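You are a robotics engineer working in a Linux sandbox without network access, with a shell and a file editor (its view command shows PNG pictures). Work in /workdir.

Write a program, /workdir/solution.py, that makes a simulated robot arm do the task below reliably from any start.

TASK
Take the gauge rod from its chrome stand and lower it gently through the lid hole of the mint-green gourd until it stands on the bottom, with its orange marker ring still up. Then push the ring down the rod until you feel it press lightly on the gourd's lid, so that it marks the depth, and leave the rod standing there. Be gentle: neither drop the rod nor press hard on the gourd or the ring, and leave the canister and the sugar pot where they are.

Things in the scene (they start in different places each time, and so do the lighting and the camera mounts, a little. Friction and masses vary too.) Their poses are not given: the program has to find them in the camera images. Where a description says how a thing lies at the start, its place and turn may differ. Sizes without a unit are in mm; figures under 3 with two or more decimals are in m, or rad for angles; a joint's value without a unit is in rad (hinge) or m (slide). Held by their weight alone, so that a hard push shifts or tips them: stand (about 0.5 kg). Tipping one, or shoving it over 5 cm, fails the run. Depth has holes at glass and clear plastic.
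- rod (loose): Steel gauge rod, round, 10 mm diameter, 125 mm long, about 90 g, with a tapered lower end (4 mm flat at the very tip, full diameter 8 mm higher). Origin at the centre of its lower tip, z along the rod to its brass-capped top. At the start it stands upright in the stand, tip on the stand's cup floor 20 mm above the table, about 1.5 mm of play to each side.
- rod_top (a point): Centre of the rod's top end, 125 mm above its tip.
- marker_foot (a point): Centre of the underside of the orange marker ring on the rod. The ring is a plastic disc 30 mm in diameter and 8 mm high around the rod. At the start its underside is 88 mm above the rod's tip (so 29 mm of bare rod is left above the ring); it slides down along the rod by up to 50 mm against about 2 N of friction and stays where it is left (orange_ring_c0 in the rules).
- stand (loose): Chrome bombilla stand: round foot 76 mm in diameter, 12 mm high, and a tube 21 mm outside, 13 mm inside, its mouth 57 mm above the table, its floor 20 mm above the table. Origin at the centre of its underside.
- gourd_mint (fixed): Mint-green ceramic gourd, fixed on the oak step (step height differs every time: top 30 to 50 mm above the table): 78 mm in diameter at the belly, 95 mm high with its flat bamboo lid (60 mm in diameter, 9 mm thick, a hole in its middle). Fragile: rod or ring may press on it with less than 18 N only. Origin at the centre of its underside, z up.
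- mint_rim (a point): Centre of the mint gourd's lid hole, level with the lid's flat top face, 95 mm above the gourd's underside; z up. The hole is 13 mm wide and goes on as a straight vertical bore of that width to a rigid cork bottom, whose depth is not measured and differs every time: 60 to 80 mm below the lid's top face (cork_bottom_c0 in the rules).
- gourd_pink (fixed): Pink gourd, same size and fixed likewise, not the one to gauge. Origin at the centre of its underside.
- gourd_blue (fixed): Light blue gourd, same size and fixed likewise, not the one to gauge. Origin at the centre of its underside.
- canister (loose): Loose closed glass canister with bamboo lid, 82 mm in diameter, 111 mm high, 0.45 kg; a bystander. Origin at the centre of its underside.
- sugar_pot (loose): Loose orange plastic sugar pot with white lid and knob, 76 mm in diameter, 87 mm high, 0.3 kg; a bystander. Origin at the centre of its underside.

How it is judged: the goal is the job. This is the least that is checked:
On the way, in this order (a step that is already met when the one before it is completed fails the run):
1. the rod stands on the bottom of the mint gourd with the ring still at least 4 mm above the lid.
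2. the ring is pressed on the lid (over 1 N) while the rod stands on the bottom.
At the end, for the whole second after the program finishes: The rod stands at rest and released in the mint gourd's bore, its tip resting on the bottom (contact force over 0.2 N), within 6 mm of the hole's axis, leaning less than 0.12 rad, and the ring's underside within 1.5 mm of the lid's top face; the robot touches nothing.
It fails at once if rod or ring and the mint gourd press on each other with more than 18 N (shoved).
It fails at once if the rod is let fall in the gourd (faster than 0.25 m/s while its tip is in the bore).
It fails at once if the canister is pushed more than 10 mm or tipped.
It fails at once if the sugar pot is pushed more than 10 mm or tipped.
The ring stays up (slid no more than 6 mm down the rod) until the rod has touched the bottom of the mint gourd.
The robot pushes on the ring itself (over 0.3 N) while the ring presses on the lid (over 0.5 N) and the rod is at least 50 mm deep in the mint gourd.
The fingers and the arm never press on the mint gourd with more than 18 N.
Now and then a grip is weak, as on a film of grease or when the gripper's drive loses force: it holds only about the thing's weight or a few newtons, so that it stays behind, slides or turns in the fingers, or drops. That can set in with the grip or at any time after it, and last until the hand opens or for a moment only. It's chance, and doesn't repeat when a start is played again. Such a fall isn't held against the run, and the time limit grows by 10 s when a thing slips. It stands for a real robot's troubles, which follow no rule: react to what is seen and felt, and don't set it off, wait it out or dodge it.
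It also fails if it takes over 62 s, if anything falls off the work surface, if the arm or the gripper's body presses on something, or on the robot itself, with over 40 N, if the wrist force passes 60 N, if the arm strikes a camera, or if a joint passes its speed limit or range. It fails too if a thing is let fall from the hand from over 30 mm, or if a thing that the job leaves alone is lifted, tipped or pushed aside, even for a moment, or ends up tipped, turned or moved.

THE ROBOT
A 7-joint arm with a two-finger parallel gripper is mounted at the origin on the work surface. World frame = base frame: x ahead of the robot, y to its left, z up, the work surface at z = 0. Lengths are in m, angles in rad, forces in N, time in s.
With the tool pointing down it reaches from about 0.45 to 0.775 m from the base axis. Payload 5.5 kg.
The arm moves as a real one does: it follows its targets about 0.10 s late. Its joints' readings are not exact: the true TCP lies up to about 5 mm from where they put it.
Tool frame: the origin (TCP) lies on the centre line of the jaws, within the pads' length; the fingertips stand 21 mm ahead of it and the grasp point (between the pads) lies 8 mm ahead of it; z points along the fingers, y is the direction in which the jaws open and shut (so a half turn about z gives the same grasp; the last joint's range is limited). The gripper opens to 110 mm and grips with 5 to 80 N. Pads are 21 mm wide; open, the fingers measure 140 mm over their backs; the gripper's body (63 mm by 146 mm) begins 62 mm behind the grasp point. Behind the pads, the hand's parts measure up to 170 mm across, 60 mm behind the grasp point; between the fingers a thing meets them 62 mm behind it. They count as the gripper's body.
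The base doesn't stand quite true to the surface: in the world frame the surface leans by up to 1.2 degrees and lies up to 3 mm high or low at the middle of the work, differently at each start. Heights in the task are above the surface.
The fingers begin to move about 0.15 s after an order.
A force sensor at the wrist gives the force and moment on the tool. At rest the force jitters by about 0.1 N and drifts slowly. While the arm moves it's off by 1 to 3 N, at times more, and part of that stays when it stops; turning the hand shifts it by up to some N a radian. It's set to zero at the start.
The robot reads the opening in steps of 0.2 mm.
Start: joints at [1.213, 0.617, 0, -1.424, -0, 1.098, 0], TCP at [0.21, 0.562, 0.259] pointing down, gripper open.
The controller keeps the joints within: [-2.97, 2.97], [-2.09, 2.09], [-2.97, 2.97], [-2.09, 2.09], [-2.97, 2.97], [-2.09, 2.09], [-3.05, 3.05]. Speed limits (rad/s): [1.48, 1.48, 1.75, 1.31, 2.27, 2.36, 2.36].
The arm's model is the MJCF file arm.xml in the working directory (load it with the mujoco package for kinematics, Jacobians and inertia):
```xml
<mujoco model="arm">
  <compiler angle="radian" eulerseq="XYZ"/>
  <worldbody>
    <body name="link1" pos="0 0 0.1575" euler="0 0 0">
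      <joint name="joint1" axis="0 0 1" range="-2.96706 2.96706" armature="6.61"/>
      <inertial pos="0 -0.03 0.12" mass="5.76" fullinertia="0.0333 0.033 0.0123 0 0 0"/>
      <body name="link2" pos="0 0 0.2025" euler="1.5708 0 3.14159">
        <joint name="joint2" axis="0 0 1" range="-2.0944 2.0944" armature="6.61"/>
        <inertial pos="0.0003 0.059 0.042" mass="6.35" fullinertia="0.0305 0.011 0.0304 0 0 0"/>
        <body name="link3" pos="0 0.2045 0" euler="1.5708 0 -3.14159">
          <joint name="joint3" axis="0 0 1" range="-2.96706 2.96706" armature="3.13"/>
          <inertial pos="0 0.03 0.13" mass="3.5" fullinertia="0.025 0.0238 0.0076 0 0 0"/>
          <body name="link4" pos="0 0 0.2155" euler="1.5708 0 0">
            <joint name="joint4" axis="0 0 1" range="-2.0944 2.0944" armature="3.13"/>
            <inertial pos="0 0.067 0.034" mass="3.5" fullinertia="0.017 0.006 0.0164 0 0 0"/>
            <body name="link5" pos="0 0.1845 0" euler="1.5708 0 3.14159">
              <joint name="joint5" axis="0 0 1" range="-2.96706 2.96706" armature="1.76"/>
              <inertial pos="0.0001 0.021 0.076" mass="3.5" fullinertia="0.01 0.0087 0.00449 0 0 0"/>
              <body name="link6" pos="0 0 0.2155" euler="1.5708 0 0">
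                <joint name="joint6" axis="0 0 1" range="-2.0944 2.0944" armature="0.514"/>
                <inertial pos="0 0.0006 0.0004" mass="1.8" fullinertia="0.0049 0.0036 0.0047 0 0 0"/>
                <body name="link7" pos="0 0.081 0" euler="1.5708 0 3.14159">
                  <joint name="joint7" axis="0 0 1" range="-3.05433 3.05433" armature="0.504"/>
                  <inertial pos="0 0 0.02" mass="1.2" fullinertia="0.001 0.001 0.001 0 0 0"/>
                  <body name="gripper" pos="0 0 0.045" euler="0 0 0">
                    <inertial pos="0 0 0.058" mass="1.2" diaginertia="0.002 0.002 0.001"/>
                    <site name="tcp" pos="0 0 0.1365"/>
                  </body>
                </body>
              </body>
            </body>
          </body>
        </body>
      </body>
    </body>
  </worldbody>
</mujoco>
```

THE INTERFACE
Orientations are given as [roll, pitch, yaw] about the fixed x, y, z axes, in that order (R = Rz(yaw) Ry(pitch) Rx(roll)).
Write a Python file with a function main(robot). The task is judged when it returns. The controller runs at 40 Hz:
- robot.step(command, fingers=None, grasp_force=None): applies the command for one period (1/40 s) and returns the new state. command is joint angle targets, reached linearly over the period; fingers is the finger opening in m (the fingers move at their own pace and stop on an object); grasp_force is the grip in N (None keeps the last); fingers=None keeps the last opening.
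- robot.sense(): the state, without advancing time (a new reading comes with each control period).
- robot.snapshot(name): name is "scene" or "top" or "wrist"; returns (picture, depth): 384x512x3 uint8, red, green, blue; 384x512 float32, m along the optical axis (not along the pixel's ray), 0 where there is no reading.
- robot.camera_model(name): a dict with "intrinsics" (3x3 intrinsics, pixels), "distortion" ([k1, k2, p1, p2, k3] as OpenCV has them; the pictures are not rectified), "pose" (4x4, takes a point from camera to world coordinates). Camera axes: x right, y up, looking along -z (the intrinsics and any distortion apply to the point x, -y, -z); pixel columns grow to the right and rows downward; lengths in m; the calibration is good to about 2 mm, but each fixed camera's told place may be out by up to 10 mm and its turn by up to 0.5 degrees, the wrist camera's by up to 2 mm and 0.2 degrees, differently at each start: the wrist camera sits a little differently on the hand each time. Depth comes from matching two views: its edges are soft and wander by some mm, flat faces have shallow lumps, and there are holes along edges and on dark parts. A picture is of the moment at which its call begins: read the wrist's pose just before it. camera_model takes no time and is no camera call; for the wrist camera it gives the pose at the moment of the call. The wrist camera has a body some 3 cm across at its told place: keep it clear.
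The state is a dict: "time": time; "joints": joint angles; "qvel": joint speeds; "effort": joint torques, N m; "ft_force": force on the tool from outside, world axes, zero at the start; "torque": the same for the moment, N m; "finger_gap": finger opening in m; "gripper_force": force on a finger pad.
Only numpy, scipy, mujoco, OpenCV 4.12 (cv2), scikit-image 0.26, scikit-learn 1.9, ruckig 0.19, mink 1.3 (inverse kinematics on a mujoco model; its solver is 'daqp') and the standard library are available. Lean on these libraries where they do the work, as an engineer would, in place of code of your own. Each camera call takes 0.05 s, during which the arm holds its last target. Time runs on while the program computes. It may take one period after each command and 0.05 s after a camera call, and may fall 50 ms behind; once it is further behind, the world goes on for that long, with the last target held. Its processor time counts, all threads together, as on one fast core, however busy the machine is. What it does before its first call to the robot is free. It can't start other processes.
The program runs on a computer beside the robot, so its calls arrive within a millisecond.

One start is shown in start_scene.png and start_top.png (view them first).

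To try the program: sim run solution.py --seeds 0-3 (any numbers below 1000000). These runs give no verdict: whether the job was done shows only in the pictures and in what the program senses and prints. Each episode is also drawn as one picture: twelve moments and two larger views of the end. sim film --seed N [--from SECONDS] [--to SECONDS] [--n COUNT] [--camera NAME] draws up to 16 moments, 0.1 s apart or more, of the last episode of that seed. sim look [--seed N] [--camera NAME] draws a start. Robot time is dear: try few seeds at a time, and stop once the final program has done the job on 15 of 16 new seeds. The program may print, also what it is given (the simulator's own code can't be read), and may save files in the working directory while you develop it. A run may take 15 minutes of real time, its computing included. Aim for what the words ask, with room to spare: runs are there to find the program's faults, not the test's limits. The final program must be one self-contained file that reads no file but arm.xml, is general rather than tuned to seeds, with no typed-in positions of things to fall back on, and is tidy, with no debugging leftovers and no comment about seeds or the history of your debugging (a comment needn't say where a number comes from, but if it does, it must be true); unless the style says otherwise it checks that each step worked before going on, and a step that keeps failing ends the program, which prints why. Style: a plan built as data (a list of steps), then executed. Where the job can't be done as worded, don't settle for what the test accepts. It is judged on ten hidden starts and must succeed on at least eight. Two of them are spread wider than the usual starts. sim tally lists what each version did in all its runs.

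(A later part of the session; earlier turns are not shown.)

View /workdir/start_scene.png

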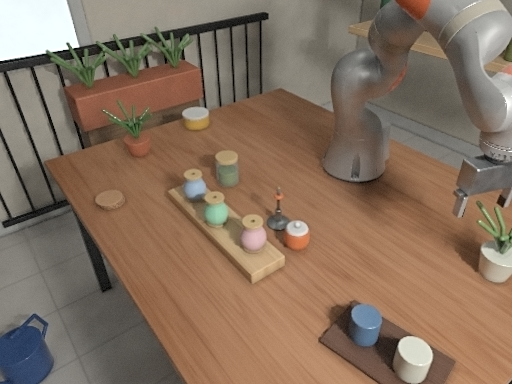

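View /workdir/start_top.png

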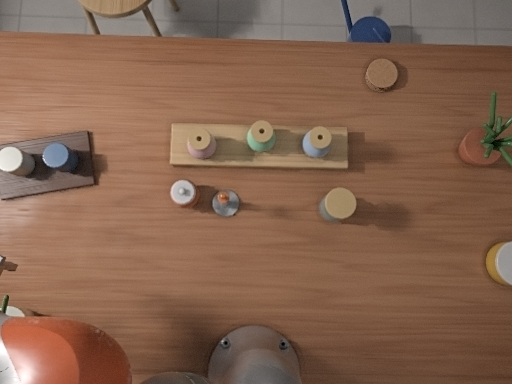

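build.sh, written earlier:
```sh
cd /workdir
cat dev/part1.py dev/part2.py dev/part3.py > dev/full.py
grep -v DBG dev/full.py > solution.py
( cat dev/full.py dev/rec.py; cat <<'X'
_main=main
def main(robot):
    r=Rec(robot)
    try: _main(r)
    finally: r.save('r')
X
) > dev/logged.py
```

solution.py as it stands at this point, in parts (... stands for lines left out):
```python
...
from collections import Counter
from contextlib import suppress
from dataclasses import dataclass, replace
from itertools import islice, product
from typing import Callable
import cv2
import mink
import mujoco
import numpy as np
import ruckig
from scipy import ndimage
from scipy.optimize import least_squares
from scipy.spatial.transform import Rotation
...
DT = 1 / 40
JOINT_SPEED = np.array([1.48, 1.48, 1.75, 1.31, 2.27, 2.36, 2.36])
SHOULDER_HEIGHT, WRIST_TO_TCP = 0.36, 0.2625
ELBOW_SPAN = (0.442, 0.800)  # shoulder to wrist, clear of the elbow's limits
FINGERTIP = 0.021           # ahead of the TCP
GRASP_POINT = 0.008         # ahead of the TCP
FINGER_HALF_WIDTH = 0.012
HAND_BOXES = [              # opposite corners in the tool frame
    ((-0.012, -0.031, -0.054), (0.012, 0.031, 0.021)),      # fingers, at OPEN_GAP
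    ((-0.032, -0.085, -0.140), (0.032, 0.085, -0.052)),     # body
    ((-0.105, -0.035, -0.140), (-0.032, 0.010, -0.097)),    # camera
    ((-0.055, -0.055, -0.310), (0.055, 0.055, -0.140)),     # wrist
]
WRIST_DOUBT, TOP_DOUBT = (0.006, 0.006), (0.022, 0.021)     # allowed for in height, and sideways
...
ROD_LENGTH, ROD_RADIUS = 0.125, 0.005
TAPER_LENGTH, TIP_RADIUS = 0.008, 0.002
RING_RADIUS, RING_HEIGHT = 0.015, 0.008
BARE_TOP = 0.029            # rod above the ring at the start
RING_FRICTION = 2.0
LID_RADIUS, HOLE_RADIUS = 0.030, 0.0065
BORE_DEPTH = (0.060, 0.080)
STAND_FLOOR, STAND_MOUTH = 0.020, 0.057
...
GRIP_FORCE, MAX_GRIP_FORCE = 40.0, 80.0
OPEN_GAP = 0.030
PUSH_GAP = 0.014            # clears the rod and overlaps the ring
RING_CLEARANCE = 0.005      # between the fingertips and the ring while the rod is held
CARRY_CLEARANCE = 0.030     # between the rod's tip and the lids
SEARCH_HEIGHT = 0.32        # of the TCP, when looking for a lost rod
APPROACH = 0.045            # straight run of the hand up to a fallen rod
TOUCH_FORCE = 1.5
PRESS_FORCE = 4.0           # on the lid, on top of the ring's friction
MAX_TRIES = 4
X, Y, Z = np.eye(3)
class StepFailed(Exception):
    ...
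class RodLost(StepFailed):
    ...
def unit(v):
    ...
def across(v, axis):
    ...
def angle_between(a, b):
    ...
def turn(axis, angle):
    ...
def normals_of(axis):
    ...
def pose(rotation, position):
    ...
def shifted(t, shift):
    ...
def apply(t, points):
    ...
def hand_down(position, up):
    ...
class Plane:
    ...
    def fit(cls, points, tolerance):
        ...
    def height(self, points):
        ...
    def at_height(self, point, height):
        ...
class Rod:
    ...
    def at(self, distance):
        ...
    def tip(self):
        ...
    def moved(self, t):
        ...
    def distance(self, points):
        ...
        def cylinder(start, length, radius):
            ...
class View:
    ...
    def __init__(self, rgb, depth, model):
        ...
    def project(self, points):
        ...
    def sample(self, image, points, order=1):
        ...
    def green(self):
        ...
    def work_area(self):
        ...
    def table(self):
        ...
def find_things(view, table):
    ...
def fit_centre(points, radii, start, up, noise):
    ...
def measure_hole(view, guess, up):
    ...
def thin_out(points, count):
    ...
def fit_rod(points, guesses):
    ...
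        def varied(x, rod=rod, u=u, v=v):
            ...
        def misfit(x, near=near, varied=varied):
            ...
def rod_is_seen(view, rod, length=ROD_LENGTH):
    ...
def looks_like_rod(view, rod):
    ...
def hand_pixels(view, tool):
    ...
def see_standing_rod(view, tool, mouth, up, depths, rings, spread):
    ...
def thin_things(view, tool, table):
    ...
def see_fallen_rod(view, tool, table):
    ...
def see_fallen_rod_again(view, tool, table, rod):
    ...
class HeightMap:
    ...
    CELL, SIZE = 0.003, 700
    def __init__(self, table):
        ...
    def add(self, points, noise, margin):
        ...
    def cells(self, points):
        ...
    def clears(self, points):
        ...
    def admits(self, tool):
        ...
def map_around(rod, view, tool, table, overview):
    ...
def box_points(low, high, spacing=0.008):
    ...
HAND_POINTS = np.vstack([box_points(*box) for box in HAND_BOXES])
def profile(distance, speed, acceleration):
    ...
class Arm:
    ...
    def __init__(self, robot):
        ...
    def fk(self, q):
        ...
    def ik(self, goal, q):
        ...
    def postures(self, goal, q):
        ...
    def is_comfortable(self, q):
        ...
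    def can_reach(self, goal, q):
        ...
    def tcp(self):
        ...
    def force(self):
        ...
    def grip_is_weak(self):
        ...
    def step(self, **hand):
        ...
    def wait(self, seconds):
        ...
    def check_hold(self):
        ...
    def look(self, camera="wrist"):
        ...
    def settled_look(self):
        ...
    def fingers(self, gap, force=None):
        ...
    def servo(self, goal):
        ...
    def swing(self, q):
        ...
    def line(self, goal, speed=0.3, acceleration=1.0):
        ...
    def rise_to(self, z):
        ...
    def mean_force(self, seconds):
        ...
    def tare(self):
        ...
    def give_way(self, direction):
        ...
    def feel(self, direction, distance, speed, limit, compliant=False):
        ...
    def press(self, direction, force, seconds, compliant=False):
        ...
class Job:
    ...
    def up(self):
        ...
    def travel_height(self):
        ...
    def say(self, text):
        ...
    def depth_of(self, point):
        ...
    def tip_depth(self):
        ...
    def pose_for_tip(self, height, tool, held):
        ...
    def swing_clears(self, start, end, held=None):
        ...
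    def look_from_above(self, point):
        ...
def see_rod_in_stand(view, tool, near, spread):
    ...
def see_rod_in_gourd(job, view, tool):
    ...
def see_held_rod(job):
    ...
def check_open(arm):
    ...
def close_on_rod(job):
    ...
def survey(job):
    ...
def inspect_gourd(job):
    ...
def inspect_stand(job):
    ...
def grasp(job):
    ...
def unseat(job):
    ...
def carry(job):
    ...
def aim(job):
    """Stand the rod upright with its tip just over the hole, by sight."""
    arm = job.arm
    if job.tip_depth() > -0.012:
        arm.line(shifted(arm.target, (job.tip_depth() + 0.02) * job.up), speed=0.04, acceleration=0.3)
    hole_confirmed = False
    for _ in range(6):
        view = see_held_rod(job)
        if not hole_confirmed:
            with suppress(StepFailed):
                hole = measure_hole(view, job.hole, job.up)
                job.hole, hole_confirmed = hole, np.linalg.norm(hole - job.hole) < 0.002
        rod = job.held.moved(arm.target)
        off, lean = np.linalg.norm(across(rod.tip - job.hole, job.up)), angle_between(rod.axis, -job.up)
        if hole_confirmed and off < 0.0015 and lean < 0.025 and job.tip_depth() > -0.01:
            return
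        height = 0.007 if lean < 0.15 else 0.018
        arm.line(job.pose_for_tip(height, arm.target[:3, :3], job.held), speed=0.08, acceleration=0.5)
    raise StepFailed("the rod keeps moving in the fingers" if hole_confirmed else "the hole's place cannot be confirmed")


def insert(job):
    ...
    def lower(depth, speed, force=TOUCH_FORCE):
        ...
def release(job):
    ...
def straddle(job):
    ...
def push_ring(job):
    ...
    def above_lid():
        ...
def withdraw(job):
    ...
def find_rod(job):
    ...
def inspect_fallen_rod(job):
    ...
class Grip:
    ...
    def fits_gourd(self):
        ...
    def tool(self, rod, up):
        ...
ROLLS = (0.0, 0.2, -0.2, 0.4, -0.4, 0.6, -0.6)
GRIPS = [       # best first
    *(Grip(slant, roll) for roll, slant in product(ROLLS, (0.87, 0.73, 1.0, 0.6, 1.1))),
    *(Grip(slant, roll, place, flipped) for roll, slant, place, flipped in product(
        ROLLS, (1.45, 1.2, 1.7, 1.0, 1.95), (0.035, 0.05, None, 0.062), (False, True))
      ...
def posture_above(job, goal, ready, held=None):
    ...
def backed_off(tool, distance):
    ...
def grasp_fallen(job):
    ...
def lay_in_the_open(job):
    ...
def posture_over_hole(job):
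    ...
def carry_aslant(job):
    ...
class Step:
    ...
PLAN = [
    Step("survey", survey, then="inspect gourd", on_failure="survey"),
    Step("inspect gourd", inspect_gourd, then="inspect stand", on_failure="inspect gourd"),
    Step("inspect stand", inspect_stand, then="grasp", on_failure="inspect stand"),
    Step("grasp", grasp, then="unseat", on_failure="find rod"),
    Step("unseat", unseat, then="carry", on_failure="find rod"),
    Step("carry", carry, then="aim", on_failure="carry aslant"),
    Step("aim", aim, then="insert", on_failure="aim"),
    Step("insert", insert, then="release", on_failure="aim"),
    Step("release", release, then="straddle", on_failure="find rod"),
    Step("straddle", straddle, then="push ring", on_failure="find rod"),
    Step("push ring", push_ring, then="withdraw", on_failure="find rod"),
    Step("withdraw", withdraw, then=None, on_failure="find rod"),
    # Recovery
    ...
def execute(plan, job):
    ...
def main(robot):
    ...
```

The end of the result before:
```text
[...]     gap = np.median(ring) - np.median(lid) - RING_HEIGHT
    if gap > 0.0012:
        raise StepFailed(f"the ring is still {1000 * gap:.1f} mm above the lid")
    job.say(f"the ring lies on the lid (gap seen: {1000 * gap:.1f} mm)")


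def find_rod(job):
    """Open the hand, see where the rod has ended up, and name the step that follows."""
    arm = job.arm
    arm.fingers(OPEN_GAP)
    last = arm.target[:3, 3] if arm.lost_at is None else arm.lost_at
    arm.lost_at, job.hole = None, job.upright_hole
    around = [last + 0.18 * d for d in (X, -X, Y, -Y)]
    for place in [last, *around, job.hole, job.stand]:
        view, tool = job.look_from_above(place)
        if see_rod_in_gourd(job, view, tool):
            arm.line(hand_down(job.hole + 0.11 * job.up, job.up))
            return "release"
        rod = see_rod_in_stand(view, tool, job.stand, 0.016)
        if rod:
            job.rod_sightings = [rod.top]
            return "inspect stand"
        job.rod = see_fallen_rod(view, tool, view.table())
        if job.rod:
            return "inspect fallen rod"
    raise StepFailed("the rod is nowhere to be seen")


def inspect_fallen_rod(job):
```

```bash
cd /workdir; python - <<'E'
s=open('dev/part3.py').read()
s=s.replace('''    raise StepFailed("the rod keeps moving in the fingers" if hole_confirmed else "the hole's place cannot be confirmed")''','''    raise StepFailed("the rod keeps moving in the fingers" if hole_confirmed else "the hole is not clearly seen")''')
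open('dev/part3.py','w').write(s)
E
sh dev/build.sh; grep -E "^(def|class) " solution.py | awk '{print $2}' | cut -d'(' -f1 | sort | uniq -d; grep -c . solution.py; python -m pyflakes solution.py 2>&1 | head; sim run solution.py --seeds 200-207 | grep -vE " s  (survey|inspect gourd|inspect stand|grasp|unseat|carry|aim|insert|release|straddle|push ring|withdraw)$|printed|drawn"
```

```text
995
seed 200: ran (28.0 s)
  peaks (forces smoothed over 0.04 s; joint_speed as a share of its limit): {'wrist_N': 8.22, 'joint_speed': 0.7}
     18.4 s  the rod stands on the bottom, 65.6 mm deep
     19.7 s  the ring is 22.4 mm above the lid
     24.8 s  the ring presses on the lid with about 4.0 N
     26.6 s  the ring lies on the lid (gap seen: 0.3 mm)
     26.6 s  done
seed 201: ran (27.77 s)
  peaks (forces smoothed over 0.04 s; joint_speed as a share of its limit): {'wrist_N': 8.06, 'joint_speed': 0.7}
     19.0 s  the rod stands on the bottom, 72.7 mm deep
     20.4 s  the ring is 15.2 mm above the lid
     24.6 s  the ring presses on the lid with about 4.1 N
     26.4 s  the ring lies on the lid (gap seen: 0.2 mm)
     26.4 s  done
seed 202: ran (28.7 s)
  peaks (forces smoothed over 0.04 s; joint_speed as a share of its limit): {'wrist_N': 8.77, 'joint_speed': 0.7}
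     18.8 s  the rod stands on the bottom, 60.3 mm deep
     20.1 s  the ring is 27.4 mm above the lid
     25.5 s  the ring presses on the lid with about 3.9 N
     27.4 s  the ring lies on the lid (gap seen: 0.3 mm)
     27.4 s  done
seed 203: ran (28.17 s)
  peaks (forces smoothed over 0.04 s; joint_speed as a share of its limit): {'wrist_N': 8.1, 'joint_speed': 0.7}
     19.4 s  the rod stands on the bottom, 65.9 mm deep
     20.8 s  the ring is 21.9 mm above the lid
     25.0 s  the ring presses on the lid with about 3.9 N
     26.8 s  the ring lies on the lid (gap seen: 0.4 mm)
     26.8 s  done
seed 204: ran (27.25 s)
  peaks (forces smoothed over 0.04 s; joint_speed as a share of its limit): {'wrist_N': 8.03, 'joint_speed': 0.7}
     17.1 s  the rod stands on the bottom, 60.6 mm deep
     18.4 s  the ring is 27.4 mm above the lid
     24.1 s  the ring presses on the lid with about 3.7 N
     25.9 s  the ring lies on the lid (gap seen: 0.4 mm)
     25.9 s  done
seed 205: ran (27.75 s)
  peaks (forces smoothed over 0.04 s; joint_speed as a share of its limit): {'wrist_N': 8.96, 'joint_speed': 0.75}
     17.7 s  the rod stands on the bottom, 65.7 mm deep
     19.3 s  the ring is 22.2 mm above the lid
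     24.6 s  the ring presses on the lid with about 3.8 N
     26.4 s  the ring lies on the lid (gap seen: 0.3 mm)
     26.4 s  done
seed 206: ran (28.12 s)
  peaks (forces smoothed over 0.04 s; joint_speed as a share of its limit): {'wrist_N': 6.44, 'joint_speed': 0.7}
     19.7 s  the rod stands on the bottom, 75.9 mm deep
     21.1 s  the ring is 12.0 mm above the lid
     24.9 s  the ring presses on the lid with about 3.5 N
     26.8 s  the ring lies on the lid (gap seen: 0.4 mm)
     26.8 s  done
seed 207: ran (27.57 s)
  peaks (forces smoothed over 0.04 s; joint_speed as a share of its limit): {'wrist_N': 7.41, 'joint_speed': 0.7}
     17.8 s  the rod stands on the bottom, 61.6 mm deep
     19.1 s  the ring is 26.2 mm above the lid
     24.4 s  the ring presses on the lid with about 3.8 N
     26.2 s  the ring lies on the lid (gap seen: 0.3 mm)
     26.2 s  done
8 run
```

```bash
cd /workdir; F=' s  (survey|inspect gourd|inspect stand|grasp|unseat|carry|aim|insert|release|straddle|push ring|withdraw)$|printed|drawn'; sim run solution.py --seeds 208-215 | grep -vE "$F"; sim run solution.py --seeds 11,15 | grep -vE "$F"; sim tally; python - <<'E'
import cv2,glob,os,numpy as np
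I=[]
for s in list(range(200,216))+[11,15]:
    f=max(glob.glob(f'/workdir/pics/film_*_{s}.png'),key=os.path.getmtime); c=cv2.imread(f)[760:1040,130:430].copy(); cv2.putText(c,str(s),(4,20),0,.7,(255,255,255),2); I.append(c)
cv2.imwrite('/workdir/dev/m.png',np.vstack([np.hstack(I[i:i+6]) for i in (0,6,12)]))
E
```

View /workdir/dev/m.png

```text
seed 208: ran (29.42 s)
  peaks (forces smoothed over 0.04 s; joint_speed as a share of its limit): {'wrist_N': 7.22, 'joint_speed': 0.7}
     19.5 s  the rod stands on the bottom, 67.3 mm deep
     20.8 s  the ring is 20.7 mm above the lid
     26.2 s  the ring presses on the lid with about 4.0 N
     28.1 s  the ring lies on the lid (gap seen: 0.4 mm)
     28.1 s  done
seed 209: ran (27.72 s)
  peaks (forces smoothed over 0.04 s; joint_speed as a share of its limit): {'wrist_N': 9.45, 'joint_speed': 0.7}
     17.6 s  the rod stands on the bottom, 65.9 mm deep
     19.1 s  the ring is 22.0 mm above the lid
     24.6 s  the ring presses on the lid with about 4.0 N
     26.4 s  the ring lies on the lid (gap seen: 0.3 mm)
     26.4 s  done
seed 210: ran (29.72 s)
  peaks (forces smoothed over 0.04 s; joint_speed as a share of its limit): {'wrist_N': 8.75, 'joint_speed': 0.7}
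     21.2 s  the rod stands on the bottom, 77.8 mm deep
     22.6 s  the ring is 10.1 mm above the lid
     26.6 s  the ring presses on the lid with about 4.1 N
     28.4 s  the ring lies on the lid (gap seen: 0.3 mm)
     28.4 s  done
seed 211: ran (27.35 s)
  peaks (forces smoothed over 0.04 s; joint_speed as a share of its limit): {'wrist_N': 8.73, 'joint_speed': 0.7}
     17.3 s  the rod stands on the bottom, 60.5 mm deep
     18.6 s  the ring is 27.5 mm above the lid
     24.2 s  the ring presses on the lid with about 4.1 N
     26.0 s  the ring lies on the lid (gap seen: 0.4 mm)
     26.0 s  done
seed 212: ran (27.42 s)
  peaks (forces smoothed over 0.04 s; joint_speed as a share of its limit): {'wrist_N': 8.68, 'joint_speed': 0.7}
     18.6 s  the rod stands on the bottom, 75.7 mm deep
     19.9 s  the ring is 12.3 mm above the lid
     24.2 s  the ring presses on the lid with about 4.0 N
     26.1 s  the ring lies on the lid (gap seen: 0.3 mm)
     26.1 s  done
seed 213: ran (28.72 s)
  peaks (forces smoothed over 0.04 s; joint_speed as a share of its limit): {'wrist_N': 7.68, 'joint_speed': 0.7}
     19.4 s  the rod stands on the bottom, 68.3 mm deep
     20.8 s  the ring is 19.4 mm above the lid
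     25.6 s  the ring presses on the lid with about 4.1 N
     27.4 s  the ring lies on the lid (gap seen: 0.4 mm)
     27.4 s  done
seed 214: ran (27.17 s)
  peaks (forces smoothed over 0.04 s; joint_speed as a share of its limit): {'wrist_N': 9.24, 'joint_speed': 0.7}
     17.4 s  the rod stands on the bottom, 61.0 mm deep
     18.8 s  the ring is 27.0 mm above the lid
     24.0 s  the ring presses on the lid with about 4.1 N
     25.8 s  the ring lies on the lid (gap seen: 0.3 mm)
     25.8 s  done
seed 215: ran (34.43 s)
  peaks (forces smoothed over 0.04 s; joint_speed as a share of its limit): {'wrist_N': 7.03, 'joint_speed': 0.76}
      6.9 s  the rod's tip has moved 15 mm in the hand
      7.5 s  unseat failed: the grip is weak, so the rod is set down again
      7.5 s  find rod
     26.2 s  the rod stands on the bottom, 76.2 mm deep
     27.5 s  the ring is 11.8 mm above the lid
     31.2 s  the ring presses on the lid with about 3.8 N
     33.1 s  the ring lies on the lid (gap seen: 0.5 mm)
     33.1 s  done
8 run
seed 11: ran (27.95 s)
  peaks (forces smoothed over 0.04 s; joint_speed as a share of its limit): {'wrist_N': 8.02, 'joint_speed': 0.7}
     19.4 s  the rod stands on the bottom, 76.8 mm deep
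     20.9 s  the ring is 11.1 mm above the lid
     24.8 s  the ring presses on the lid with about 4.0 N
     26.6 s  the ring lies on the lid (gap seen: 0.3 mm)
     26.6 s  done
seed 15: ran (28.1 s)
  peaks (forces smoothed over 0.04 s; joint_speed as a share of its limit): {'wrist_N': 8.02, 'joint_speed': 0.73}
     18.9 s  the rod stands on the bottom, 76.4 mm deep
     20.2 s  the ring is 11.5 mm above the lid
     24.9 s  the ring presses on the lid with about 4.0 N
     26.8 s  the ring lies on the lid (gap seen: 0.2 mm)
     26.8 s  done
2 run
version 1, dev/probe0.py: 1 runs, on seeds 0; peak wrist force 0 N, highest fall 0 mm, largest shift of a thing to be left alone 0 mm
version 2, dev/probe1.py: 2 runs, on seeds 1-2; peak wrist force 6 N, highest fall 188 mm, largest shift of a thing to be left alone 3 mm
version 3, dev/logged.py: 4 runs, on seeds 0-3; peak wrist force 6 N, highest fall 0 mm, largest shift of a thing to be left alone 1 mm
version 4, dev/probe2.py: 2 runs, on seeds 4-5; peak wrist force 6 N, highest fall 0 mm, largest shift of a thing to be left alone 0 mm
version 5, dev/probe3.py: 2 runs, on seeds 6-7; peak wrist force 10 N, highest fall 0 mm, largest shift of a thing to be left alone 1 mm
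version 6, dev/faulty.py: 4 runs, on seeds 10-13; peak wrist force 61 N, highest fall 382 mm, largest shift of a thing to be left alone 0 mm
version 7, dev/faulty.py: 3 runs, on seeds 11-13; peak wrist force 11 N, highest fall 148 mm, largest shift of a thing to be left alone 1 mm
version 8, dev/faulty.py: 3 runs, on seeds 13-15; peak wrist force 8 N, highest fall 110 mm, largest shift of a thing to be left alone 2 mm
version 9, dev/faulty.py: 3 runs, on seeds 2,5,8; peak wrist force 6 N, highest fall 146 mm, largest shift of a thing to be left alone 1 mm
version 10, dev/faulty.py: 2 runs, on seeds 5,8; peak wrist force 13 N, highest fall 146 mm, largest shift of a thing to be left alone 0 mm
version 11, solution.py as it stands: 18 runs, on seeds 11,15,200-215; peak wrist force 9 N, highest fall 0 mm, largest shift of a thing to be left alone 1 mm
```

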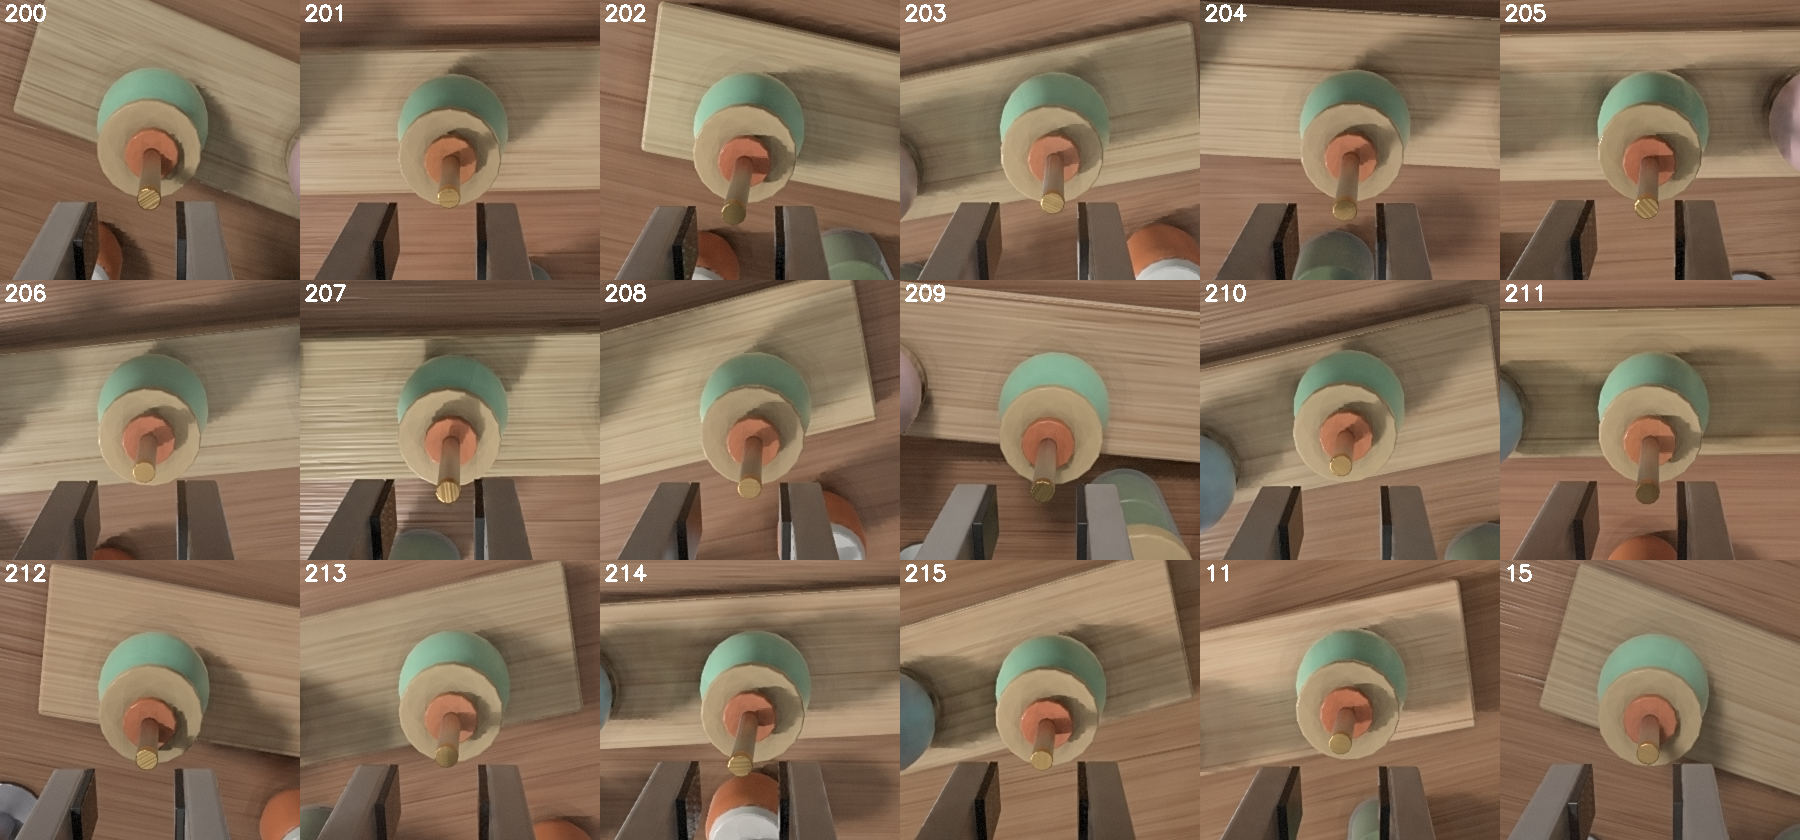

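```bash
cd /workdir; grep -niE "dbg|seed|pickle|open\(|TODO|debug" solution.py; awk 'length>120' solution.py; sed -n '/^PLAN/,$p' solution.py
```

```text
767:def check_open(arm):
825:    check_open(arm)
1072:    check_open(arm)
1087:def lay_in_the_open(job):
PLAN = [
    Step("survey", survey, then="inspect gourd", on_failure="survey"),
    Step("inspect gourd", inspect_gourd, then="inspect stand", on_failure="inspect gourd"),
    Step("inspect stand", inspect_stand, then="grasp", on_failure="inspect stand"),
    Step("grasp", grasp, then="unseat", on_failure="find rod"),
    Step("unseat", unseat, then="carry", on_failure="find rod"),
    Step("carry", carry, then="aim", on_failure="carry aslant"),
    Step("aim", aim, then="insert", on_failure="aim"),
    Step("insert", insert, then="release", on_failure="aim"),
    Step("release", release, then="straddle", on_failure="find rod"),
    Step("straddle", straddle, then="push ring", on_failure="find rod"),
    Step("push ring", push_ring, then="withdraw", on_failure="find rod"),
    Step("withdraw", withdraw, then=None, on_failure="find rod"),
    # Recovery
    Step("find rod", find_rod, then=None, on_failure="find rod"),
    Step("inspect fallen rod", inspect_fallen_rod, then="grasp fallen rod", on_failure="find rod"),
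    Step("grasp fallen rod", grasp_fallen, then=None, on_failure="find rod"),
    Step("lay rod in the open", lay_in_the_open, then="inspect fallen rod", on_failure="lay rod in the open"),
    Step("carry aslant", carry_aslant, then="aim", on_failure="carry aslant"),
]


def execute(plan, job):
    steps, failures = {step.name: step for step in plan}, Counter()
    name = plan[0].name
    while name:
        step = steps[name]
        job.say(name)
        try:
            name = step.action(job) or step.then
        except StepFailed as failure:
            job.say(f"{name} failed: {failure}")
            failures[name] += 1
            if failures[name] == MAX_TRIES:
                job.say(f"giving up: '{name}' failed {MAX_TRIES} times")
                return
            name = "find rod" if isinstance(failure, RodLost) else step.on_failure
    job.say("done")


def main(robot):
    execute(PLAN, Job(Arm(robot)))
```

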